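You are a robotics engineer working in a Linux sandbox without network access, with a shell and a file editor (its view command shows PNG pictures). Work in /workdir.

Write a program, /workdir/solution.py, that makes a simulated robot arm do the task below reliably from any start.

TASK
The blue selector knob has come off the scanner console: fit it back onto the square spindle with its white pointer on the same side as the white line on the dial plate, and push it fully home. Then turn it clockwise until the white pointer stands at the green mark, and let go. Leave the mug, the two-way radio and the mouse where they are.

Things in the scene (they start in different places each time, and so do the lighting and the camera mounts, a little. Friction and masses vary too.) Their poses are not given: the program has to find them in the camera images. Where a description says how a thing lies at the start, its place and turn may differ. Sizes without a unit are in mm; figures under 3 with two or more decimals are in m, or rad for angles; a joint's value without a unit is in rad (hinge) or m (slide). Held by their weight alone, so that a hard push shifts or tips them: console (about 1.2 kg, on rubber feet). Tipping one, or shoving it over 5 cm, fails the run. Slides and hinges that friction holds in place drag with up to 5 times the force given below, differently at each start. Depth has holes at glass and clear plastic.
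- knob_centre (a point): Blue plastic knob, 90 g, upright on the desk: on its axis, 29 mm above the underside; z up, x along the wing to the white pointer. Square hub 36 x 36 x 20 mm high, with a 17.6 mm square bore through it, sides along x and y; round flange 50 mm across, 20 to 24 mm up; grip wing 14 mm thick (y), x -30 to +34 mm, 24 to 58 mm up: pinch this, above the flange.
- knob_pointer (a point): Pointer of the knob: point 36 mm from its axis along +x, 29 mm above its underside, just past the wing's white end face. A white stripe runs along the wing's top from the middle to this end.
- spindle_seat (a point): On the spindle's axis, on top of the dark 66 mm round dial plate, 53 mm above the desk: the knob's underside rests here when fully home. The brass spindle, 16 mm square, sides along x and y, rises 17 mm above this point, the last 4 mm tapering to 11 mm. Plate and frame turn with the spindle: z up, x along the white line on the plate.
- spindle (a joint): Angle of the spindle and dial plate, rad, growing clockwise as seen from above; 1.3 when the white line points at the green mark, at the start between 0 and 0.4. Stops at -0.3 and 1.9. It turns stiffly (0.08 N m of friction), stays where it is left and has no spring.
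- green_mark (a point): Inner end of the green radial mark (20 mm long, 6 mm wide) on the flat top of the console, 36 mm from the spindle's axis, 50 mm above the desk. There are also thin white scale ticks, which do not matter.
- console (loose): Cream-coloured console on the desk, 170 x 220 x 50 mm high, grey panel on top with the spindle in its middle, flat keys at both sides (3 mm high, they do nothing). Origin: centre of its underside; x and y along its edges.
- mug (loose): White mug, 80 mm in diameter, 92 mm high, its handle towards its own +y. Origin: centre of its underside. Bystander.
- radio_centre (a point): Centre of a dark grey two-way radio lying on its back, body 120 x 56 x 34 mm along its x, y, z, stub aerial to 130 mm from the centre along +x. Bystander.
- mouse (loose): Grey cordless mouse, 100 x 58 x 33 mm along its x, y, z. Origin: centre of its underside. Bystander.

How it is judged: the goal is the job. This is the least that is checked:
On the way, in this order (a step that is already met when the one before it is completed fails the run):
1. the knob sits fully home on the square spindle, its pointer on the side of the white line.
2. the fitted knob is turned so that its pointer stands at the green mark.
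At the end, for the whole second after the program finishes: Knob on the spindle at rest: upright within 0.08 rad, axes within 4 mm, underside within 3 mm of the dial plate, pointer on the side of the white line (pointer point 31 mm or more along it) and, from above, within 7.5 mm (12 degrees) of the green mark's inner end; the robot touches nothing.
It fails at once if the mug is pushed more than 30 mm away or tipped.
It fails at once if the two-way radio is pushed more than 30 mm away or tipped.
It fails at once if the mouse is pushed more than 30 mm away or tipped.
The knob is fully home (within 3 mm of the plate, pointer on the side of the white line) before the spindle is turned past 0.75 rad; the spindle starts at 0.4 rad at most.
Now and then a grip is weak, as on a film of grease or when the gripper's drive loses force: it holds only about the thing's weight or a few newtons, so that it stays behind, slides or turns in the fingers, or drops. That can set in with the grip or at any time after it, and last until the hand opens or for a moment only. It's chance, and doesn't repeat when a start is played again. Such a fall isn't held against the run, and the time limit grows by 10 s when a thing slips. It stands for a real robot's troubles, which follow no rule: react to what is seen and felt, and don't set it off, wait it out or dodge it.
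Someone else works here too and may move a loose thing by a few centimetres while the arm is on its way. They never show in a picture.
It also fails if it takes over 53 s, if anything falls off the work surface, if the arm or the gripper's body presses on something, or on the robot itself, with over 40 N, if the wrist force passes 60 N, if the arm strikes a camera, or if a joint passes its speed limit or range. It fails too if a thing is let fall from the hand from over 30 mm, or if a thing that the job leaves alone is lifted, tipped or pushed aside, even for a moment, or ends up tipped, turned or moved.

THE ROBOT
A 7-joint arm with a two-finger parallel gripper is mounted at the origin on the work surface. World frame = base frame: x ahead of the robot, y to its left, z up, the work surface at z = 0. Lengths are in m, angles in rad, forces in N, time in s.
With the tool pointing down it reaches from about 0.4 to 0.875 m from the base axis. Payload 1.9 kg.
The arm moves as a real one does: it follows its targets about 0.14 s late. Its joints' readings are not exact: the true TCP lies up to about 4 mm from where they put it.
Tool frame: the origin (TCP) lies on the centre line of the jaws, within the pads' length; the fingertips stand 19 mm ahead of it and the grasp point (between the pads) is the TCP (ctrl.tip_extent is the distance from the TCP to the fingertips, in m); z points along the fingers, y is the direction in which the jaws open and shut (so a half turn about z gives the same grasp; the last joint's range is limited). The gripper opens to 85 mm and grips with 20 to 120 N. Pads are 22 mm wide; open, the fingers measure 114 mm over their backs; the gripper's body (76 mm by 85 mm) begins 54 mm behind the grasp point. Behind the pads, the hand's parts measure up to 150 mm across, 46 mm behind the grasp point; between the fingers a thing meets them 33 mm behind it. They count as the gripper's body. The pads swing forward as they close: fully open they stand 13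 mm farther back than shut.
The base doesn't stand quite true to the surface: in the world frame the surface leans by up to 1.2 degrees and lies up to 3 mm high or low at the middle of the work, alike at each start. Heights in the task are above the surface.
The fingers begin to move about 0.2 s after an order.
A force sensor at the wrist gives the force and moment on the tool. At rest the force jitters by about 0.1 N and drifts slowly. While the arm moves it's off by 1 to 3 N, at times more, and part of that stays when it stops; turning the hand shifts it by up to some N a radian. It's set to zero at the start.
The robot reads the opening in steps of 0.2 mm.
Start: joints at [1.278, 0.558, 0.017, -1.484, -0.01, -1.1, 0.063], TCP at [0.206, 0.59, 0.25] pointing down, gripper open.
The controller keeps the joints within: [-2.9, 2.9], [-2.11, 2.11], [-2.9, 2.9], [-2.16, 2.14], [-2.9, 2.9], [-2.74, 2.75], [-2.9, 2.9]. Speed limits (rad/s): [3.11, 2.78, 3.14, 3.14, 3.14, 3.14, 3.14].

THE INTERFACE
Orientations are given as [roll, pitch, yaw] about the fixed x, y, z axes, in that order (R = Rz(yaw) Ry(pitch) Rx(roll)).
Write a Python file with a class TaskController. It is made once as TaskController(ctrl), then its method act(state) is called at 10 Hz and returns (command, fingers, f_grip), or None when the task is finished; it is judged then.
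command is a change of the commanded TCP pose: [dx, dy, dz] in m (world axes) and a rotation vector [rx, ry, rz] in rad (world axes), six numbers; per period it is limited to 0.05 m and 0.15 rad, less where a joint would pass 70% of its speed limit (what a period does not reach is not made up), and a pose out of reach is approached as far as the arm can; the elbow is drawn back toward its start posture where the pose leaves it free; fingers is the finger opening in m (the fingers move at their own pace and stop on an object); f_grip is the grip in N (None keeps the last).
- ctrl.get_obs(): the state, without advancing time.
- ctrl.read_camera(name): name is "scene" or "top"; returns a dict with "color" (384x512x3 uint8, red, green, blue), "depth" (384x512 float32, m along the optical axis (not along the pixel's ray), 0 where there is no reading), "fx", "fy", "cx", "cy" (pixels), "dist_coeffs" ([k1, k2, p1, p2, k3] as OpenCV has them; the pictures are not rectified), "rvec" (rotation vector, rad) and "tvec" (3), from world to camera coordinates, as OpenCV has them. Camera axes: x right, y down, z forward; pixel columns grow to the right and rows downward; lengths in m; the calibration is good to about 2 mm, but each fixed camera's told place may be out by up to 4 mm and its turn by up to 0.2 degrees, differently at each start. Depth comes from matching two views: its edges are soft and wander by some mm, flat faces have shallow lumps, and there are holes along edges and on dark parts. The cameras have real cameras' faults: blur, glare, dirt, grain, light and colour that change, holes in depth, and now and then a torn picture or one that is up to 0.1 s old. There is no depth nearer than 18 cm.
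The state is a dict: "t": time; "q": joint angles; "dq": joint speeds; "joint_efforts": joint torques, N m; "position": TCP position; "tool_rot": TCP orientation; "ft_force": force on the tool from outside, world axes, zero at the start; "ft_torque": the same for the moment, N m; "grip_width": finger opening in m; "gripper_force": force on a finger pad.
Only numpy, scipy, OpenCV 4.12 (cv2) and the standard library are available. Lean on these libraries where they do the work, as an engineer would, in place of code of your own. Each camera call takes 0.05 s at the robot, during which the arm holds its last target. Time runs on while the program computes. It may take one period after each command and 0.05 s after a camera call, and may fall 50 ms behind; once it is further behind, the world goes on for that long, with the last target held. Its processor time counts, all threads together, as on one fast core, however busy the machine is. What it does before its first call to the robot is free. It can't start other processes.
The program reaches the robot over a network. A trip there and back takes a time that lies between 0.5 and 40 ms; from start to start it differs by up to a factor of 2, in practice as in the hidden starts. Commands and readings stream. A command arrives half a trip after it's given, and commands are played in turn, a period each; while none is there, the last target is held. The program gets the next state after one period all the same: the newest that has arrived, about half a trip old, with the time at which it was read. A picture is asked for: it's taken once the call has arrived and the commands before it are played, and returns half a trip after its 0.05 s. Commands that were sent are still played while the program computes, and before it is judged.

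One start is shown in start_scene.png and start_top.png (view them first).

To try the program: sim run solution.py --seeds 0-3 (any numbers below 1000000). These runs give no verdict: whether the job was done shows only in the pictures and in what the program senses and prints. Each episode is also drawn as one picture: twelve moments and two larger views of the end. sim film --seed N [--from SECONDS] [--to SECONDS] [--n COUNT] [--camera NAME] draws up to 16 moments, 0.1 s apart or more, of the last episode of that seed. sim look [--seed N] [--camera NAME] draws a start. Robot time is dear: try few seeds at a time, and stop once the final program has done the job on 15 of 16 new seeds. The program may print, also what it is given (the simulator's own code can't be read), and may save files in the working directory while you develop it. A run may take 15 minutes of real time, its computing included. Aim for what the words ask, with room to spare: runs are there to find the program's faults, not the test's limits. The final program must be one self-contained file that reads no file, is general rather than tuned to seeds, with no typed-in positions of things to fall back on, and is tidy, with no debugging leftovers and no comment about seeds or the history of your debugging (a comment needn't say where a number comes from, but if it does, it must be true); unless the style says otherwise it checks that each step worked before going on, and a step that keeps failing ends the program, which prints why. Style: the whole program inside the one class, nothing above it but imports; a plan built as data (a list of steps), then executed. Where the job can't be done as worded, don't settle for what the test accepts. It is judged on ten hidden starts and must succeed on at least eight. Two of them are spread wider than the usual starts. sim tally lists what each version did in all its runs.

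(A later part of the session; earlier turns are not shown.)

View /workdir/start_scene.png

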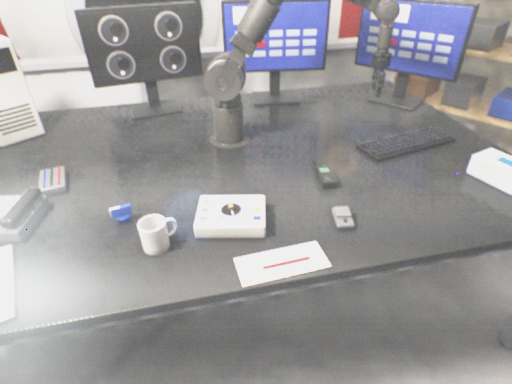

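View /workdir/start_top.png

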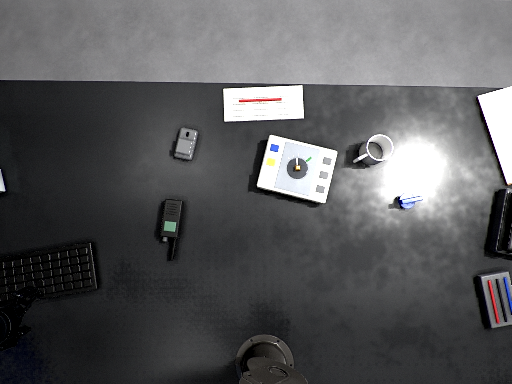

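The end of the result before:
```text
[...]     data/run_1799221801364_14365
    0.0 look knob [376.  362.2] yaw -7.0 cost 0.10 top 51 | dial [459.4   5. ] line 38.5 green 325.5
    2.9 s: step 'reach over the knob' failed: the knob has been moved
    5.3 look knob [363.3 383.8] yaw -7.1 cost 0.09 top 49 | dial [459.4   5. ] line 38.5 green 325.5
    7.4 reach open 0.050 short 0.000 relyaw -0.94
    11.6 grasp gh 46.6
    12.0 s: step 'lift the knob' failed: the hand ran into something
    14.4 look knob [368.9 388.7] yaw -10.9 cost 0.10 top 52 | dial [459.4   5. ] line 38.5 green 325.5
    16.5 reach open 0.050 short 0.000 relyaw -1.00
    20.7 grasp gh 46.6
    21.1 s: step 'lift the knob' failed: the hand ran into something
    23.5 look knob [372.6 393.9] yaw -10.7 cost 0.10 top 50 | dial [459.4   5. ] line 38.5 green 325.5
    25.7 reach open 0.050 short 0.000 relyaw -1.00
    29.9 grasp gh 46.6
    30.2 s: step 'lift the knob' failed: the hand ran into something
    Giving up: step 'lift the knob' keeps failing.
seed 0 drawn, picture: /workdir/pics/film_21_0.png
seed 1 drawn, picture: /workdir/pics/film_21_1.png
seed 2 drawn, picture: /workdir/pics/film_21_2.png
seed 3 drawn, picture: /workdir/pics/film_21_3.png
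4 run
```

```bash
cd /workdir; awk '$1>4.5 && $1<11.2' data/run_*14363.log; echo; awk '$1>28 ' data/run_*14364.log
```

View /workdir/pics/film_21_1.png

```text
4.60 reach e[1.1 1.6 0.5] p[ 658.4 -183.7   96.5] y1.459/1.460 F[-0.1  0.6 -0.5] M[0.026 0.016 0.003] w50.1 g0
4.70 reach e[0.8 0.2 0.5] p[ 658.  -185.1   96.5] y1.459/1.458 F[-0.5 -0.1  0.1] M[0.008 0.01  0.004] w50.1 g0
5.17 grasp e[-0.  -0.2  0.9] p[ 657.2 -185.5   96.4] y1.459/1.459 F[-0.6 -0.4 -0.3] M[0.006 0.019 0.004] w50.1 g0
5.27 grasp e[-0.   0.1  2.7] p[ 657.2 -185.2   96.3] y1.459/1.459 F[-0.7 -0.1  0. ] M[0.01  0.049 0.   ] w50.1 g0
5.37 grasp e[0.4 0.  5.4] p[ 657.7 -185.3   96.2] y1.459/1.459 F[-0.4  0.1 -0. ] M[ 0.016  0.023 -0.002] w50.1 g0
5.47 grasp e[ 0.9 -0.2  8.5] p[ 658.2 -185.5   95.7] y1.459/1.459 F[-0.6  0.   0.3] M[ 0.01   0.01  -0.001] w50.1 g0
5.57 grasp e[ 0.9 -0.2  9.9] p[ 658.2 -185.5   92.7] y1.459/1.460 F[-0.6 -0.3  0.5] M[0.006 0.012 0.001] w50.1 g0
5.67 grasp e[ 0.5 -0.1  9.8] p[ 657.8 -185.5   87.8] y1.459/1.460 F[0.4 0.1 0.5] M[0.005 0.005 0.004] w50.1 g0
5.77 grasp e[ 0.2 -0.1  9.5] p[ 657.5 -185.4   82.5] y1.459/1.460 F[ 0.  -0.1  0. ] M[ 0.017  0.02  -0.003] w50.1 g0
5.87 grasp e[ 0.1 -0.1  9.2] p[ 657.4 -185.4   77.5] y1.459/1.460 F[ 0.  -0.4  0.1] M[ 0.007  0.003 -0.003] w50.1 g0
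5.97 grasp e[ 0.1 -0.1  8.7] p[ 657.4 -185.4   72.6] y1.459/1.460 F[ 0.4 -0.1  0.7] M[ 0.008  0.016 -0.   ] w50.1 g0
6.07 grasp e[ 0.1 -0.   7.7] p[ 657.4 -185.4   67.9] y1.459/1.460 F[-0.3  0.7  0.2] M[ 0.024  0.014 -0.002] w50.1 g0
6.17 grasp e[ 0.1 -0.   6.4] p[ 657.3 -185.4   63.8] y1.459/1.460 F[-0.5  0.   0.2] M[ 0.011  0.006 -0.012] w50.1 g0
6.27 grasp e[ 0.1 -0.1  4.7] p[ 657.3 -185.4   60.4] y1.459/1.460 F[-0.8 -0.3 -0.3] M[0.004 0.01  0.002] w50.1 g0
6.37 grasp e[ 0.  -0.1  2.9] p[ 657.3 -185.4   57.9] y1.459/1.460 F[-0.3  0.  -0.2] M[0.011 0.01  0.   ] w50.1 g0
6.47 grasp e[ 0.1 -0.1  1.5] p[ 657.3 -185.5   56.5] y1.459/1.460 F[-0.6  0.1 -0. ] M[ 0.015  0.008 -0.002] w50.1 g0
6.57 grasp e[ 0.1 -0.2  1.1] p[ 657.4 -185.5   56.2] y1.459/1.460 F[-0.5 -0.1 -0.1] M[0.011 0.018 0.002] w50.1 g0
6.67 grasp e[ 0.2 -0.3  1.1] p[ 657.4 -185.6   56.2] y1.459/1.460 F[-0.3  0.1 -0.1] M[ 0.009  0.017 -0.007] w42.9 g0
6.77 grasp e[0.2 0.2 1.1] p[ 657.4 -185.2   56.1] y1.459/1.459 F[-0.4  0.2 -0.1] M[ 0.007  0.017 -0.   ] w28.0 g0
6.87 grasp e[0.1 0.2 1.1] p[ 657.4 -185.1   56.1] y1.459/1.458 F[-0.5  0.3 -0.1] M[0.021 0.019 0.   ] w17.2 g0
6.97 grasp e[0.1 0.2 1.1] p[ 657.4 -185.1   56.1] y1.459/1.459 F[-0.6  0.2 -0. ] M[ 0.016  0.02  -0.001] w17.0 g0
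7.07 grasp e[0.1 0.3 1.6] p[ 657.4 -185.1   56.1] y1.459/1.458 F[-0.6  0.2 -0. ] M[ 0.018  0.021 -0.005] w17.0 g0
7.17 grasp e[-0.   0.3  1.8] p[ 657.2 -185.    55.8] y1.459/1.459 F[-0.4  0.5  0.4] M[0.02  0.026 0.002] w17.0 g0
7.27 grasp e[0.  0.3 1.6] p[ 657.3 -185.    55.1] y1.459/1.459 F[-0.3  0.5 -0.3] M[ 0.011  0.005 -0.001] w17.0 g0
7.37 grasp e[0.  0.3 1.5] p[ 657.3 -185.    54.5] y1.459/1.458 F[-0.2  0.2 -0.2] M[ 0.007  0.007 -0.002] w17.0 g0
7.47 grasp e[0.1 0.3 1.6] p[ 657.3 -185.    54.1] y1.459/1.458 F[-0.2 -0.  -0.3] M[ 0.008  0.004 -0.008] w17.0 g0
7.57 grasp e[0.1 0.3 1.7] p[ 657.4 -185.1   53.7] y1.459/1.459 F[ 0.   0.2 -0.2] M[ 0.008  0.004 -0.005] w17.0 g0
7.67 grasp e[0.2 0.3 1.8] p[ 657.5 -185.1   53.3] y1.459/1.459 F[-0.1  0.3 -0.5] M[0.013 0.001 0.001] w17.0 g0
7.77 grasp e[0.3 0.3 1.8] p[ 657.5 -185.1   52.8] y1.459/1.459 F[ 0.   0.4 -0.2] M[ 0.009 -0.003 -0.004] w17.0 g0
7.87 grasp e[0.3 0.2 1.8] p[ 657.6 -185.1   52.4] y1.459/1.458 F[0.  0.3 0.1] M[ 0.016  0.016 -0.004] w17.0 g0
7.97 grasp e[0.3 0.2 1.9] p[ 657.6 -185.1   51.9] y1.459/1.459 F[-0.3  0.2  0.1] M[0.023 0.053 0.003] w17.0 g0
8.07 grasp e[0.4 0.2 1.9] p[ 657.6 -185.1   51.4] y1.459/1.459 F[-0.4  0.4  0.3] M[ 0.025  0.066 -0.001] w17.0 g0
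8.17 grasp e[0.4 0.2 1.9] p[ 657.7 -185.1   51. ] y1.459/1.459 F[-0.6  0.3  0.3] M[0.03  0.073 0.004] w17.0 g0
8.27 grasp e[0.5 0.2 2. ] p[ 657.7 -185.1   50.5] y1.459/1.459 F[-0.5  0.3  0.4] M[0.017 0.088 0.002] w17.0 g0
8.37 grasp e[0.5 0.2 2. ] p[ 657.8 -185.2   50. ] y1.459/1.459 F[-0.7 -0.2  0.4] M[0.014 0.086 0.001] w17.0 g0
8.47 grasp e[0.6 0.2 2. ] p[ 657.8 -185.2   49.5] y1.459/1.458 F[-0.9  0.1  0.5] M[ 0.015  0.087 -0.001] w17.0 g0
8.57 grasp e[0.1 0.3 1.7] p[ 657.4 -185.    48.7] y1.459/1.458 F[-0.1  0.1 -0.3] M[0.017 0.017 0.006] w17.0 g0
8.67 grasp e[-0.3  0.4  1.5] p[ 657. -185.   48.] y1.459/1.459 F[-0.4 -0.1 -0.2] M[0.008 0.018 0.003] w17.0 g0
8.77 grasp e[-0.2  0.3  1.6] p[ 657.  -185.    47.6] y1.459/1.459 F[-0.   0.1 -0.2] M[0.003 0.014 0.006] w17.0 g0
8.87 grasp e[-0.2  0.3  1.6] p[ 657.1 -185.    47.1] y1.459/1.459 F[-0.4  0.2 -0.2] M[0.012 0.013 0.005] w17.0 g0
8.97 grasp e[-0.1  0.3  1.6] p[ 657.1 -185.1   46.6] y1.459/1.459 F[-0.6 -0.2  0.2] M[ 0.005  0.015 -0.004] w17.0 g0
9.07 grasp e[-0.1  0.2  1.7] p[ 657.2 -185.1   46.2] y1.459/1.459 F[-0.7 -0.2 -0.1] M[0.003 0.02  0.007] w17.0 g0
9.17 grasp e[-0.1  0.2  1.7] p[ 657.2 -185.1   45.8] y1.459/1.459 F[-1.1  0.6  4.4] M[ 0.129  0.196 -0.008] w17.0 g2
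9.27 grasp e[-0.1  0.2 -0. ] p[ 657.2 -185.1   45.7] y1.459/1.459 F[-0.8  1.   8.3] M[ 0.188  0.2   -0.006] w17.0 g4
9.37 grasp e[-0.1  0.2 -0. ] p[ 657.2 -185.1   45.7] y1.459/1.459 F[-0.3 -1.4  7.9] M[-0.264  0.093  0.013] w17.0 g4
9.47 grasp e[-0.1  0.2 -0. ] p[ 657.1 -185.1   45.7] y1.459/1.458 F[ 0.8 -0.8  7.5] M[-0.15  -0.135  0.02 ] w17.0 g4
9.57 grasp e[-0.1  0.2  0. ] p[ 657.2 -185.1   45.8] y1.459/1.458 F[-0.8 -0.5 16.1] M[-0.116  0.34  -0.019] w13.6 g33
9.67 grasp e[-0.1  0.2  0.1] p[ 657.2 -185.1   45.8] y1.459/1.458 F[-1.  -0.2 15.6] M[-0.033  0.305 -0.015] w13.6 g33
9.77 grasp e[-0.1  0.2  0.1] p[ 657.2 -185.1   45.8] y1.459/1.458 F[-1.  -0.1 15.5] M[-0.022  0.286 -0.014] w13.6 g33
9.87 lift e[-0.1  0.2 -3.1] p[ 657.2 -185.1   45.8] y1.459/1.458 F[-0.9 -0.2 15.4] M[-0.026  0.293 -0.015] w13.6 g33
9.97 lift e[ -0.1   0.2 -12.1] p[ 657.2 -185.1   45.8] y1.459/1.458 F[-0.9 -0.2 15.3] M[-0.024  0.28  -0.019] w13.6 g33
10.07 lift e[ -1.6   0.9 -24.5] p[ 655.6 -184.5   47.3] y1.459/1.458 F[ 0.2  0.7 -2.3] M[ 0.013 -0.022  0.003] w13.6 g29
10.17 lift e[-2.4  0.4  6.6] p[ 653.3 -184.1   55.9] y1.459/1.458 F[-1.5  1.3 -1.3] M[ 0.017  0.068 -0.002] w13.6 g29
10.27 free_hand e[-0.4 -0.1 11.5] p[ 655.3 -184.5   60.7] y1.459/1.458 F[-1.6 -0.3 -1.7] M[-0.022  0.081  0.002] w13.6 g29
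10.37 free_hand e[2.6 0.1 8.1] p[ 658.2 -184.4   57.4] y1.459/1.459 F[-0.  -0.5 -1.1] M[ 0.005 -0.007  0.002] w13.6 g29
10.47 free_hand e[2.6 0.4 4.4] p[ 658.3 -184.1   53.6] y1.459/1.460 F[ 0.1  0.7 -0.5] M[0.015 0.011 0.006] w20.7 g0
10.57 free_hand e[1.9 0.  2.8] p[ 657.5 -184.4   52. ] y1.459/1.459 F[-0.4 -0.1 -0.1] M[ 0.01   0.026 -0.002] w33.7 g0
10.67 free_hand e[ 0.8 -0.1 -3.8] p[ 656.4 -184.6   51.3] y1.459/1.459 F[-0.1 -0.1  0.2] M[ 0.005  0.021 -0.   ] w34.0 g0
10.77 free_hand e[  0.7  -0.1 -17.9] p[ 656.3 -184.6   51.3] y1.459/1.459 F[0.1 0.  0. ] M[ 0.007 -0.018  0.005] w34.0 g0
10.87 free_hand e[ -2.4   0.4 -27.8] p[ 653.3 -184.    55.6] y1.459/1.459 F[-1.3 -0.5 -1.2] M[0.014 0.027 0.004] w34.0 g0
10.97 free_hand e[ -4.5   0.7 -20.7] p[ 651.1 -183.8   68.5] y1.459/1.458 F[ 0.4 -0.  -0.5] M[-0.026 -0.035 -0.002] w34.0 g0
11.07 look e[ -3.7   0.6 -11.2] p[ 651.9 -183.8   82.5] y1.459/1.457 F[ 0.1  0.1 -0.2] M[0.014 0.027 0.002] w34.0 g0
11.17 look e[ -1.6  -0.  -14.4] p[ 654.  -184.5   91.3] y1.459/1.458 F[-1.   0.4 -0.4] M[-0.002 -0.007 -0.001] w34.0 g0

28.07 fit e[ 1.3 -0.5 -2.6] p[612.1 119.8 114. ] y0.794/0.797 F[ 2.5 -1.   6.2] M[-0.252 -0.549 -0.003] w13.6 g27
28.17 fit e[ 1.3 -0.6 -2.1] p[612.  119.7 114. ] y0.794/0.796 F[ 2.6 -0.3  6. ] M[-0.114 -0.565  0.01 ] w13.6 g27
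28.27 fit e[ 1.3 -0.6 -1.7] p[612.  119.7 114. ] y0.794/0.796 F[ 2.6 -0.3  6. ] M[-0.11  -0.549  0.003] w13.6 g27
28.37 fit e[ 1.3 -0.6 -1.2] p[612.  119.7 114. ] y0.794/0.796 F[ 2.6 -0.4  5.9] M[-0.104 -0.556  0.002] w13.6 g27
28.47 fit e[ 1.3 -0.6 -0.8] p[612.  119.7 114. ] y0.794/0.796 F[ 2.6 -0.3  6. ] M[-0.107 -0.56   0.001] w13.6 g27
28.57 fit e[ 1.3 -0.6 -0.3] p[612.  119.7 114. ] y0.794/0.796 F[ 2.6 -0.5  5.9] M[-0.107 -0.556  0.005] w13.6 g27
28.67 fit e[ 1.3 -0.6  0.2] p[612.  119.7 114. ] y0.794/0.796 F[ 2.5 -0.4  5.9] M[-0.116 -0.557  0.003] w13.6 g27
28.77 fit e[ 1.4 -0.5  0.6] p[612.2 119.7 114. ] y0.794/0.796 F[ 1.  -0.7  6.6] M[-0.175 -0.183  0.   ] w13.6 g27
28.87 fit e[ 1.3 -0.5  0.9] p[612.1 119.8 113.9] y0.794/0.797 F[ 1.8 -2.1 10. ] M[-0.519 -0.392 -0.007] w13.6 g27
28.97 fit e[ 1.3 -0.5  1.2] p[612.1 119.7 113.8] y0.794/0.797 F[ 1.3 -0.5 10.5] M[-0.178 -0.279 -0.008] w13.6 g27
29.07 fit e[ 1.3 -0.5  1.5] p[612.1 119.8 113.8] y0.794/0.797 F[ 1.  -0.8 11.5] M[-0.294 -0.208  0.002] w13.6 g27
29.17 fit e[ 1.3 -0.5  1.8] p[612.1 119.8 113.8] y0.794/0.797 F[ 0.6 -0.7 12.5] M[-0.296 -0.11  -0.007] w13.6 g27
29.27 fit e[ 1.4 -0.5  2. ] p[612.2 119.8 113.7] y0.794/0.797 F[ 0.1 -0.8 13.1] M[-0.276 -0.022 -0.001] w13.6 g28
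29.37 fit e[ 1.4 -0.5  2.2] p[612.2 119.8 113.7] y0.794/0.797 F[-0.3 -0.6 13.9] M[-0.281  0.042 -0.008] w13.6 g28
29.47 fit e[ 1.5 -0.5  2.4] p[612.2 119.8 113.7] y0.794/0.797 F[-0.6 -0.7 14.7] M[-0.278  0.11  -0.013] w13.6 g28
29.57 fit e[ 1.6 -0.5  2.6] p[612.2 119.8 113.6] y0.794/0.797 F[-0.7 -0.7 15.7] M[-0.263  0.155 -0.015] w13.6 g28
29.67 fit e[ 1.7 -0.5  2.8] p[612.2 119.8 113.6] y0.794/0.797 F[-0.8 -0.6 16.8] M[-0.264  0.187 -0.015] w13.6 g28
29.77 fit e[ 1.8 -0.5  2.9] p[612.2 119.8 113.6] y0.794/0.797 F[-1.2 -0.6 17.8] M[-0.263  0.223 -0.009] w13.6 g28
29.87 fit e[ 1.9 -0.5  3. ] p[612.2 119.8 113.5] y0.794/0.797 F[-1.2 -0.6 19.1] M[-0.251  0.234 -0.02 ] w13.6 g28
29.97 fit e[ 1.9 -0.5  2.9] p[612.2 119.7 113.5] y0.794/0.797 F[-1.2 -0.5 20.1] M[-0.241  0.234 -0.02 ] w13.6 g29
30.07 fit e[ 1.9 -0.5  2.9] p[612.2 119.7 113.4] y0.794/0.797 F[-1.4 -0.6 20.4] M[-0.236  0.233 -0.02 ] w13.6 g29
30.17 fit e[ 1.9 -0.5  2.9] p[612.2 119.7 113.4] y0.794/0.797 F[-1.3 -0.5 20.4] M[-0.226  0.236 -0.012] w13.6 g29
30.27 fit e[ 1.9 -0.5 -0.1] p[612.2 119.7 113.4] y0.794/0.797 F[-1.3 -0.4 20.4] M[-0.225  0.228 -0.011] w13.6 g29
30.37 fit e[ 1.9 -0.5 -3. ] p[612.2 119.7 113.4] y0.794/0.797 F[-1.3 -0.5 20.3] M[-0.221  0.228 -0.011] w13.6 g29
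30.47 fit e[ 1.8 -0.6 -3. ] p[612.1 119.7 113.5] y0.794/0.797 F[ 1.1 -0.1 19.4] M[-0.138 -0.281 -0.   ] w13.6 g28
30.57 fit e[ 1.7  1.9 -2.8] p[611.9 119.7 113.6] y0.794/0.797 F[ 3.1  0.  12.5] M[-0.082 -0.699  0.01 ] w13.6 g27
30.67 fit e[ 1.7  4.4 -2.6] p[611.9 119.7 113.8] y0.794/0.797 F[ 3.2 -0.6  9.6] M[-0.272 -0.724  0.001] w13.6 g27
30.77 fit e[ 1.5  4.7 -2.5] p[611.7 120.  114. ] y0.794/0.799 F[ 0.  -0.2  8.2] M[-0.195 -0.187 -0.002] w13.6 g27
30.87 fit e[ 1.4  4.7 -2.4] p[611.5 120.1 114.1] y0.794/0.801 F[ 0.8 -0.7  6.7] M[-0.189 -0.201  0.001] w13.6 g27
30.97 fit e[ 1.4  4.7 -2.4] p[611.5 120.1 114.1] y0.794/0.801 F[ 0.9 -0.6  6.7] M[-0.205 -0.195 -0.003] w13.6 g27
31.07 fit e[ 1.4  4.7 -2.4] p[611.5 120.1 114.1] y0.794/0.802 F[ 0.9 -0.6  6.8] M[-0.21  -0.195 -0.003] w13.6 g27
31.17 fit e[ 1.4  4.7 -2.4] p[611.5 120.1 114.1] y0.794/0.802 F[ 0.8 -0.6  6.7] M[-0.21  -0.194 -0.012] w13.6 g27
31.27 fit e[ 1.4  4.7 -2.4] p[611.5 120.1 114.1] y0.794/0.802 F[ 0.8 -0.6  6.8] M[-0.208 -0.193 -0.002] w13.6 g27
31.37 fit e[ 1.4  4.7 -2.4] p[611.5 120.1 114.1] y0.794/0.802 F[ 0.9 -0.5  6.8] M[-0.211 -0.192  0.002] w13.6 g27
31.47 fit e[ 1.4  4.7 -2.4] p[611.5 120.1 114.1] y0.794/0.802 F[ 0.8 -0.7  6.7] M[-0.208 -0.192 -0.009] w13.6 g27
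31.57 fit e[ 1.4  4.7 -2.4] p[611.5 120.1 114.1] y0.794/0.802 F[ 0.8 -0.7  6.7] M[-0.209 -0.196 -0.007] w13.6 g27
31.67 fit e[ 1.4  4.7 -2.4] p[611.5 120.1 114.1] y0.794/0.802 F[ 0.7 -0.7  6.7] M[-0.215 -0.191 -0.006] w13.6 g27
31.77 fit e[ 1.4  4.7 -1.9] p[611.5 120.1 114.1] y0.794/0.802 F[ 0.9 -0.7  6.7] M[-0.213 -0.194 -0.004] w13.6 g27
31.87 fit e[ 1.4  4.7 -1.5] p[611.5 120.1 114.1] y0.794/0.802 F[ 0.8 -0.6  6.9] M[-0.218 -0.188 -0.005] w13.6 g27
31.97 fit e[ 1.4  4.7 -1. ] p[611.5 120.1 114.1] y0.794/0.802 F[ 0.8 -0.6  6.8] M[-0.217 -0.191 -0.012] w13.6 g27
32.07 fit e[ 1.3  4.7 -0.6] p[611.4 120.  114. ] y0.794/0.802 F[ 2.4 -0.4  8.2] M[-0.141 -0.571  0.003] w13.6 g27
32.17 fit e[ 1.   4.7 -0.4] p[611.1 120.  113.9] y0.794/0.802 F[ 2.1  0.6 11.1] M[ 0.065 -0.562  0.009] w13.6 g27
32.27 fit e[ 1.   4.6 -0.1] p[611.1 120.  113.9] y0.794/0.802 F[ 2.4  0.6 11.3] M[ 0.073 -0.655  0.009] w13.6 g27
32.37 fit e[0.9 4.6 0.3] p[611.1 120.  113.9] y0.794/0.802 F[ 2.8  0.7 11.4] M[ 0.079 -0.716  0.019] w13.6 g27
32.47 fit e[0.9 4.6 0.6] p[611.1 120.  113.8] y0.794/0.802 F[ 3.   0.7 11.8] M[ 0.097 -0.788  0.018] w13.6 g27
32.57 fit e[0.9 4.6 0.8] p[611.1 120.  113.8] y0.794/0.802 F[ 2.   0.5 12.6] M[ 0.047 -0.542  0.009] w13.6 g27
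32.67 fit e[0.9 4.7 1.1] p[611.1 120.  113.8] y0.794/0.802 F[ 1.7  0.4 13.5] M[ 0.041 -0.497  0.005] w13.6 g28
32.77 fit e[0.9 4.7 1.3] p[611.2 120.  113.8] y0.794/0.802 F[ 1.   0.5 14.3] M[ 0.032 -0.41   0.005] w13.6 g28
32.87 fit e[0.9 4.7 1.5] p[611.2 120.  113.7] y0.794/0.802 F[ 0.9  0.5 15.1] M[ 0.015 -0.329  0.006] w13.6 g28
32.97 fit e[0.9 4.7 1.7] p[611.2 120.  113.7] y0.794/0.802 F[ 0.4  0.3 16.1] M[ 0.014 -0.263 -0.005] w13.6 g28
33.07 fit e[1.  4.7 1.9] p[611.2 120.  113.7] y0.794/0.802 F[ 0.   0.4 16.7] M[-0.003 -0.196  0.003] w13.6 g28
33.17 fit e[1.  4.7 2. ] p[611.2 120.  113.7] y0.794/0.802 F[-0.2  0.2 17.4] M[-0.013 -0.136  0.001] w13.6 g28
33.27 fit e[1.  4.7 2.1] p[611.2 120.  113.6] y0.794/0.802 F[-0.4  0.2 17.9] M[-0.016 -0.088  0.001] w13.6 g28
33.37 fit e[1.  4.7 2.1] p[611.2 120.  113.6] y0.794/0.802 F[-0.7  0.1 18.4] M[-0.028 -0.041  0.006] w13.6 g28
33.47 fit e[1.  4.7 2.1] p[611.3 120.  113.6] y0.794/0.802 F[-0.8  0.2 18.6] M[-0.033 -0.024  0.   ] w13.6 g28
33.57 fit e[1.  4.7 2.1] p[611.3 120.  113.6] y0.794/0.802 F[-0.9  0.2 18.7] M[-0.026 -0.019  0.002] w13.6 g28
33.67 fit e[ 1.   4.7 -0.4] p[611.3 120.  113.6] y0.794/0.802 F[-0.8  0.1 18.5] M[-0.034 -0.017  0.004] w13.6 g28
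33.77 fit e[ 1.   4.7 -3. ] p[611.3 120.  113.6] y0.794/0.802 F[-0.8  0.2 18.7] M[-0.031 -0.019  0.004] w13.6 g28
33.87 fit e[ 1.   4.7 -3. ] p[611.3 120.  113.6] y0.794/0.802 F[-0.7  0.2 18.5] M[-0.022 -0.048 -0.004] w13.6 g28
33.97 fit e[-0.   5.2 -2.9] p[611.1 120.  113.8] y0.794/0.802 F[ 2.4  0.2 13.1] M[ 0.07  -0.663  0.01 ] w13.6 g28
34.07 fit e[-1.   5.7 -2.8] p[610.9 119.9 113.8] y0.794/0.803 F[ 2.9  0.4 12.9] M[ 0.113 -0.732  0.014] w13.6 g27
34.17 fit e[-1.4  5.6 -2.8] p[610.5 119.8 113.8] y0.794/0.804 F[ 3.3  0.8 11.9] M[ 0.144 -0.847  0.016] w13.6 g27
34.27 fit e[-1.6  5.5 -2.8] p[610.3 119.8 113.8] y0.794/0.804 F[ 1.5  0.3 11.3] M[ 0.016 -0.526  0.011] w13.6 g27
34.37 fit e[-1.8  5.2 -2.8] p[610.1 119.5 113.8] y0.794/0.804 F[ 1.2  2.7 11.4] M[ 0.602 -0.438  0.041] w13.6 g27
34.47 fit e[-1.8  5.1 -2.8] p[610.1 119.4 113.8] y0.794/0.804 F[ 0.9  2.2 11.1] M[ 0.495 -0.406  0.033] w13.6 g27
34.57 fit e[-1.8  5.1 -2.8] p[610.1 119.4 113.8] y0.794/0.804 F[ 0.9  2.3 11.1] M[ 0.498 -0.403  0.032] w13.6 g27
34.67 fit e[-1.8  5.1 -2.8] p[610.1 119.4 113.8] y0.794/0.804 F[ 0.9  2.3 11. ] M[ 0.491 -0.402  0.038] w13.6 g27
34.77 fit e[-1.8  5.1 -2.9] p[610.1 119.4 113.8] y0.794/0.804 F[ 1.1  2.4 11. ] M[ 0.496 -0.402  0.033] w13.6 g27
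34.87 fit e[-1.8  5.1 -2.8] p[610.1 119.4 113.8] y0.794/0.804 F[ 1.   2.3 10.9] M[ 0.498 -0.412  0.032] w13.6 g27
34.97 fit e[-1.8  5.1 -2.8] p[610.1 119.4 113.8] y0.794/0.804 F[ 1.   2.2 11.1] M[ 0.497 -0.404  0.039] w13.6 g27
35.07 fit e[-1.8  5.1 -2.8] p[610.1 119.4 113.8] y0.794/0.804 F[ 1.1  2.3 11.1] M[ 0.493 -0.4    0.03 ] w13.6 g27
35.17 fit e[-1.8  5.1 -2.4] p[610.1 119.4 113.8] y0.794/0.804 F[ 1.   2.4 11.1] M[ 0.503 -0.409  0.036] w13.6 g27
35.27 fit e[-1.8  5.1 -2. ] p[610.1 119.4 113.8] y0.794/0.804 F[ 1.   2.3 11.1] M[ 0.494 -0.405  0.028] w13.6 g27
35.37 fit e[-1.8  5.1 -1.5] p[610.1 119.4 113.8] y0.794/0.804 F[ 1.   2.3 11.1] M[ 0.494 -0.405  0.035] w13.6 g27
35.47 fit e[-1.8  5.1 -1.1] p[610.1 119.4 113.8] y0.794/0.804 F[ 0.9  2.3 11.1] M[ 0.497 -0.404  0.031] w13.6 g27
35.57 fit e[-1.8  5.1 -0.6] p[610.1 119.4 113.8] y0.794/0.804 F[ 0.9  2.3 11.1] M[ 0.498 -0.405  0.032] w13.6 g27
35.67 fit e[-1.8  5.1 -0.2] p[610.1 119.4 113.8] y0.794/0.804 F[ 1.   2.4 11.2] M[ 0.502 -0.404  0.034] w13.6 g27
35.77 fit e[-1.8  5.1  0.3] p[610.1 119.4 113.8] y0.794/0.804 F[ 1.1  2.3 11.1] M[ 0.493 -0.404  0.032] w13.6 g27
35.87 fit e[-1.8  5.1  0.7] p[610.1 119.4 113.8] y0.794/0.804 F[ 0.9  2.3 11.1] M[ 0.502 -0.4    0.038] w13.6 g27
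35.97 fit e[-1.8  5.1  1.2] p[610.1 119.4 113.8] y0.794/0.804 F[ 1.   2.2 11.1] M[ 0.5   -0.407  0.033] w13.6 g27
36.07 fit e[-1.8  5.1  1.6] p[610.1 119.4 113.8] y0.794/0.804 F[ 0.9  2.4 11.1] M[ 0.5   -0.401  0.041] w13.6 g27
36.17 fit e[-1.7  5.1  2. ] p[610.2 119.4 113.7] y0.794/0.803 F[-1.   2.  11.1] M[ 0.421 -0.003  0.025] w13.6 g27
36.27 fit e[-1.6  5.1  2.3] p[610.3 119.4 113.6] y0.794/0.803 F[-2.1  2.  16.1] M[0.384 0.164 0.02 ] w13.6 g28
36.37 fit e[-1.4  5.1  2.4] p[610.3 119.4 113.4] y0.794/0.803 F[-3.1  1.6 20.9] M[0.338 0.328 0.022] w13.6 g29
36.47 fit e[-1.1  5.1  2.5] p[610.4 119.4 113.3] y0.794/0.803 F[-4.1  1.5 22.3] M[0.299 0.529 0.012] w13.6 g29
36.57 fit e[-0.8  5.1  2.6] p[610.4 119.4 113.3] y0.794/0.803 F[-4.7  1.5 22.5] M[0.266 0.71  0.011] w13.6 g29
36.67 fit e[-0.4  5.1  2.7] p[610.5 119.4 113.3] y0.794/0.803 F[-5.5  1.2 22.6] M[0.215 0.879 0.005] w13.6 g29
36.77 fit e[0.1 5.2 2.9] p[610.5 119.4 113.3] y0.794/0.803 F[-6.1  1.  22.6] M[ 0.172  1.05  -0.003] w13.6 g29
36.87 fit e[0.1 5.2 2.8] p[610.6 119.5 113.2] y0.794/0.803 F[-6.5 -0.5 23.2] M[-0.195  1.1   -0.026] w13.6 g29
36.97 fit e[0.1 5.1 2.8] p[610.6 119.4 113.2] y0.794/0.801 F[-7.   1.8 22.7] M[0.343 1.239 0.004] w13.6 g29
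37.07 fit e[0.2 5.1 2.8] p[610.6 119.4 113.2] y0.794/0.801 F[-7.1  1.6 22.5] M[0.315 1.25  0.005] w13.6 g29
37.17 fit e[ 0.2  5.1 -0.1] p[610.6 119.4 113.2] y0.794/0.801 F[-7.1  1.5 22.5] M[ 0.305  1.248 -0.   ] w13.6 g29
37.27 fit e[ 0.2  5.1 -3. ] p[610.6 119.4 113.2] y0.794/0.801 F[-7.2  1.6 22.5] M[ 0.307  1.258 -0.   ] w13.6 g29
37.37 fit e[ 0.1  5.1 -3. ] p[610.6 119.3 113.2] y0.794/0.801 F[-5.2  2.2 21.9] M[0.349 0.859 0.018] w13.6 g29
37.47 fit e[-0.3  4.9 -2.8] p[610.4 119.3 113.5] y0.794/0.801 F[-2.5  2.2 15.3] M[0.463 0.346 0.023] w13.6 g28
37.57 fit e[-0.5  4.7 -2.7] p[610.3 119.3 113.5] y0.794/0.801 F[-1.6  2.5 15. ] M[0.524 0.15  0.02 ] w13.6 g28
37.67 fit e[-0.6  4.7 -2.7] p[610.3 119.3 113.6] y0.794/0.801 F[-1.   2.6 15. ] M[0.549 0.038 0.025] w13.6 g28
37.77 fit e[-0.6  4.7 -2.7] p[610.3 119.3 113.6] y0.794/0.801 F[-0.9  2.5 15. ] M[ 0.566 -0.003  0.023] w13.6 g28
37.87 fit e[-0.6  4.7 -2.7] p[610.3 119.3 113.6] y0.794/0.801 F[-0.9  2.7 15. ] M[ 0.566 -0.016  0.032] w13.6 g28
37.97 fit e[-0.6  4.7 -2.7] p[610.3 119.3 113.6] y0.794/0.801 F[-0.9  2.7 15. ] M[ 0.571 -0.012  0.031] w13.6 g28
38.07 fit e[-0.6  4.7 -2.7] p[610.3 119.3 113.6] y0.794/0.801 F[-0.8  2.7 15. ] M[ 0.572 -0.019  0.034] w13.6 g28
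38.17 fit e[-0.6  4.7 -2.7] p[610.3 119.3 113.6] y0.794/0.801 F[-0.7  2.8 15.1] M[ 0.572 -0.017  0.035] w13.6 g28
38.27 fit e[-0.6  4.7 -2.7] p[610.3 119.3 113.6] y0.794/0.801 F[-0.9  2.7 15. ] M[ 0.566 -0.022  0.038] w13.6 g28
38.37 fit e[-0.6  4.7 -2.7] p[610.3 119.3 113.6] y0.794/0.801 F[-0.9  2.7 15.1] M[ 0.57  -0.02   0.032] w13.6 g28
38.47 fit e[-0.6  4.7 -2.7] p[610.3 119.3 113.6] y0.794/0.801 F[-0.9  2.7 15.1] M[ 0.572 -0.02   0.032] w13.6 g28
38.57 fit e[-0.6  4.7 -2.7] p[610.3 119.3 113.6] y0.794/0.801 F[-0.8  2.6 15.1] M[ 0.562 -0.022  0.033] w13.6 g28
38.67 fit e[-0.6  4.7 -2.2] p[610.2 119.3 113.6] y0.794/0.801 F[-0.8  2.8 15. ] M[ 0.562 -0.016  0.027] w13.6 g28
38.77 fit e[-0.6  4.7 -1.8] p[610.3 119.3 113.6] y0.794/0.801 F[-0.8  2.8 15.2] M[ 0.572 -0.023  0.045] w13.6 g28
38.87 fit e[-0.6  4.7 -1.3] p[610.3 119.3 113.6] y0.794/0.801 F[-0.8  2.8 14.9] M[ 0.57  -0.023  0.032] w13.6 g28
38.97 fit e[-0.6  4.7 -0.9] p[610.3 119.3 113.6] y0.794/0.801 F[-0.8  2.6 15.1] M[ 0.562 -0.023  0.03 ] w13.6 g28
39.07 fit e[-0.6  4.7 -0.4] p[610.3 119.3 113.6] y0.794/0.801 F[-0.8  2.7 15.1] M[ 0.558 -0.017  0.032] w13.6 g28
39.17 fit e[-0.6  4.7  0. ] p[610.3 119.3 113.6] y0.794/0.801 F[-0.9  2.8 15. ] M[ 0.563 -0.02   0.034] w13.6 g28
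39.27 fit e[-0.6  4.7  0.5] p[610.3 119.3 113.6] y0.794/0.801 F[-0.8  2.7 15.1] M[ 0.571 -0.025  0.034] w13.6 g28
39.37 fit e[-0.6  4.7  0.9] p[610.3 119.3 113.6] y0.794/0.801 F[-0.7  2.6 15.1] M[ 0.57  -0.021  0.031] w13.6 g28
39.47 fit e[-0.6  4.7  1.4] p[610.3 119.3 113.6] y0.794/0.801 F[-0.9  2.7 15.1] M[ 0.566 -0.027  0.037] w13.6 g28
39.57 fit e[-0.6  4.7  1.8] p[610.3 119.3 113.6] y0.794/0.801 F[-1.5  2.7 15.2] M[0.549 0.111 0.033] w13.6 g28
39.67 fit e[-0.5  4.7  2.2] p[610.4 119.3 113.5] y0.794/0.801 F[-2.7  2.6 15.3] M[0.493 0.41  0.02 ] w13.6 g28
39.77 fit e[-0.4  4.7  2.7] p[610.4 119.3 113.5] y0.794/0.801 F[-3.6  2.4 15.4] M[0.455 0.614 0.02 ] w13.6 g28
39.87 fit e[-0.2  4.7  3.1] p[610.5 119.4 113.5] y0.794/0.801 F[-4.9  2.  15.5] M[0.406 0.824 0.017] w13.6 g28
39.97 fit e[0.2 4.7 3.5] p[610.7 119.3 113.5] y0.794/0.801 F[-4.6  0.7 14.8] M[ 0.096  0.809 -0.005] w13.6 g28
40.07 fit e[0.5 4.7 3.7] p[610.8 119.3 113.3] y0.794/0.801 F[-5.6 -0.6 21.4] M[-0.191  0.968 -0.009] w13.6 g29
40.17 fit e[0.7 4.9 3.8] p[610.8 119.3 113. ] y0.794/0.801 F[-5.6 -0.4 27.3] M[-0.22   0.865 -0.004] w13.6 g30
40.27 fit e[0.9 4.8 3.7] p[610.7 119.1 112.8] y0.794/0.801 F[-6.2  2.7 29.6] M[0.469 1.002 0.03 ] w13.6 g30
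40.37 fit e[1.2 4.7 3.6] p[610.7 119.  112.7] y0.794/0.801 F[-6.2  2.3 31.7] M[0.421 0.923 0.038] w13.6 g30
40.47 fit e[1.5 3.9 2.8] p[610.6 118.2 112. ] y0.794/0.800 F[  3.5 -10.1   3.7] M[-1.995 -0.831 -0.095] w13.6 g26
40.57 fit e[1.3 3.7 2.9] p[610.7 117.4 111.4] y0.785/0.799 F[ 3.9 -5.1  7.8] M[-1.126 -0.963 -0.057] w13.6 g27
40.67 fit e[1.  3.9 3.2] p[610.7 117.1 111.2] y0.780/0.799 F[ 3.4 -4.   6.4] M[-0.875 -0.822 -0.037] w13.6 g27
40.77 fit e[0.8 3.7 3.1] p[610.7 116.4 110.6] y0.778/0.794 F[ 3.3 -2.9  5.4] M[-0.768 -0.781 -0.031] w13.6 g26
40.87 fit e[0.6 3.6 3. ] p[610.7 116.1 109.9] y0.776/0.790 F[ 3.7 -4.1  7. ] M[-0.946 -0.908 -0.036] w13.6 g27
40.97 fit e[0.2 4.  2.7] p[610.5 116.  109. ] y0.774/0.788 F[ 4.3 -4.   1.3] M[-0.928 -0.888 -0.047] w13.6 g26
41.07 fit e[-0.   4.5  2.4] p[610.6 116.  108.2] y0.771/0.787 F[ 4.4 -3.8  1.1] M[-0.898 -0.911 -0.05 ] w13.6 g26
41.17 fit e[-0.3  4.9  2.3] p[610.7 116.1 107.5] y0.767/0.785 F[ 4.7 -4.3  1. ] M[-0.908 -0.956 -0.059] w13.6 g26
41.27 fit e[-0.7  5.1  2.1] p[610.6 115.9 106.8] y0.762/0.781 F[ 4.3 -3.2  0.8] M[-0.743 -0.922 -0.034] w13.6 g26
41.37 fit e[-1.3  5.   1.9] p[610.3 115.4 106. ] y0.760/0.776 F[ 2.8 -2.1  0.7] M[-0.453 -0.621 -0.01 ] w13.6 g26
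41.47 fit e[-1.6  4.3  1.4] p[610.1 114.5 105. ] y0.760/0.769 F[1.2 2.4 0.8] M[ 0.555 -0.4    0.04 ] w13.6 g26
41.57 fit e[-1.1  3.2  1.3] p[610.7 113.4 104.3] y0.760/0.765 F[3.4 5.2 1. ] M[ 1.157 -0.765  0.068] w13.6 g26
41.67 push_home e[-1.4  2.5  1.4] p[610.6 112.7 103.8] y0.760/0.764 F[1.2 7.3 1.7] M[ 1.527 -0.354  0.096] w13.6 g26
41.77 push_home e[-1.4  2.   1.5] p[610.6 112.5 103.3] y0.762/0.764 F[0.7 7.  2. ] M[ 1.516 -0.212  0.103] w13.6 g26
41.87 push_home e[-1.4  1.8  1.5] p[610.7 112.5 102.8] y0.764/0.764 F[0.4 6.9 2.1] M[ 1.594 -0.143  0.104] w13.6 g26
41.97 push_home e[-1.4  1.6  1.6] p[610.7 112.5 102.3] y0.767/0.764 F[-0.2  7.6  2.2] M[1.663e+00 1.000e-03 1.130e-01] w13.6 g26
42.07 push_home e[-1.3  1.3  1.7] p[610.8 112.5 101.9] y0.771/0.764 F[-1.2  8.1  2.3] M[1.757 0.193 0.121] w13.6 g26
42.17 push_home e[-1.2  0.8  1.8] p[610.8 112.3 101.4] y0.775/0.765 F[-1.9  7.6  2.3] M[1.654 0.327 0.115] w13.6 g26
42.27 push_home e[-1.1  0.4  2. ] p[610.9 112.2 101. ] y0.779/0.767 F[-2.3  7.1  2. ] M[1.524 0.449 0.122] w13.6 g26
42.37 push_home e[-1.  -0.1  2.1] p[611.  112.  100.6] y0.784/0.770 F[-2.7  6.6  1.8] M[1.427 0.539 0.109] w13.6 g26
42.47 push_home e[-0.9 -0.5  2.3] p[611.2 111.7 100.2] y0.787/0.772 F[-3.1  6.2  1.5] M[1.346 0.643 0.11 ] w13.6 g26
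42.57 push_home e[-0.7 -0.5  2.4] p[611.3 111.9  99.7] y0.791/0.775 F[-3.3  3.2  0.4] M[0.575 0.654 0.065] w13.6 g26
42.67 push_home e[-0.1  0.1  2.3] p[611.8 112.5  99.1] y0.791/0.779 F[-2.3  1.9 -0.4] M[0.273 0.398 0.033] w13.6 g26
42.77 push_home e[-0.1  0.1  2. ] p[611.8 112.5  98.2] y0.791/0.784 F[-1.3  0.9 -0.6] M[0.239 0.221 0.01 ] w13.6 g26
42.87 push_home e[-0.1  0.   1.9] p[611.8 112.4  97.6] y0.791/0.786 F[-2.3  1.4  2.6] M[0.341 0.397 0.003] w13.6 g26
42.97 push_home e[-0.1  0.1  2.3] p[611.8 112.4  97.4] y0.791/0.788 F[-3.3  1.5  9.6] M[ 0.319  0.694 -0.038] w13.6 g27
43.07 push_home e[0.1 0.1 2.8] p[611.9 112.4  97.4] y0.788/0.788 F[-5.4  1.8 15.3] M[ 0.351  1.108 -0.041] w13.6 g28
43.17 push_home e[0.4 0.1 3.1] p[611.9 112.4  97.2] y0.786/0.788 F[-7.3  2.4 22.1] M[ 0.357  1.514 -0.036] w13.6 g29
43.27 push_home e[0.7 0.1 3.3] p[611.9 112.4  97.2] y0.783/0.788 F[-7.4  2.5 25.7] M[ 0.402  1.568 -0.038] w13.6 g29
43.37 push_home e[1.2 0.1 3.4] p[612.  112.4  97.2] y0.781/0.787 F[-9.1  2.1 27. ] M[0.304 1.924 0.037] w13.6 g29
43.47 push_home e[1.7 0.1 3.4] p[612.  112.4  97. ] y0.781/0.786 F[-9.1  2.7 37.2] M[0.405 1.912 0.098] w13.6 g31
43.57 push_home e[2.2 0.  3.2] p[611.9 112.4  96.9] y0.783/0.785 F[-9.3  2.7 43.6] M[0.453 1.983 0.136] w13.6 g32
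43.67 push_home e[2.8 0.  2.7] p[611.9 112.4  96.8] y0.790/0.785 F[-8.8  2.7 50.5] M[0.465 1.88  0.141] w13.6 g33
43.77 push_home e[ 3.2 -0.   2.1] p[611.9 112.3  96.7] y0.797/0.785 F[-8.3  3.  58.4] M[0.557 1.737 0.133] w13.6 g34
```

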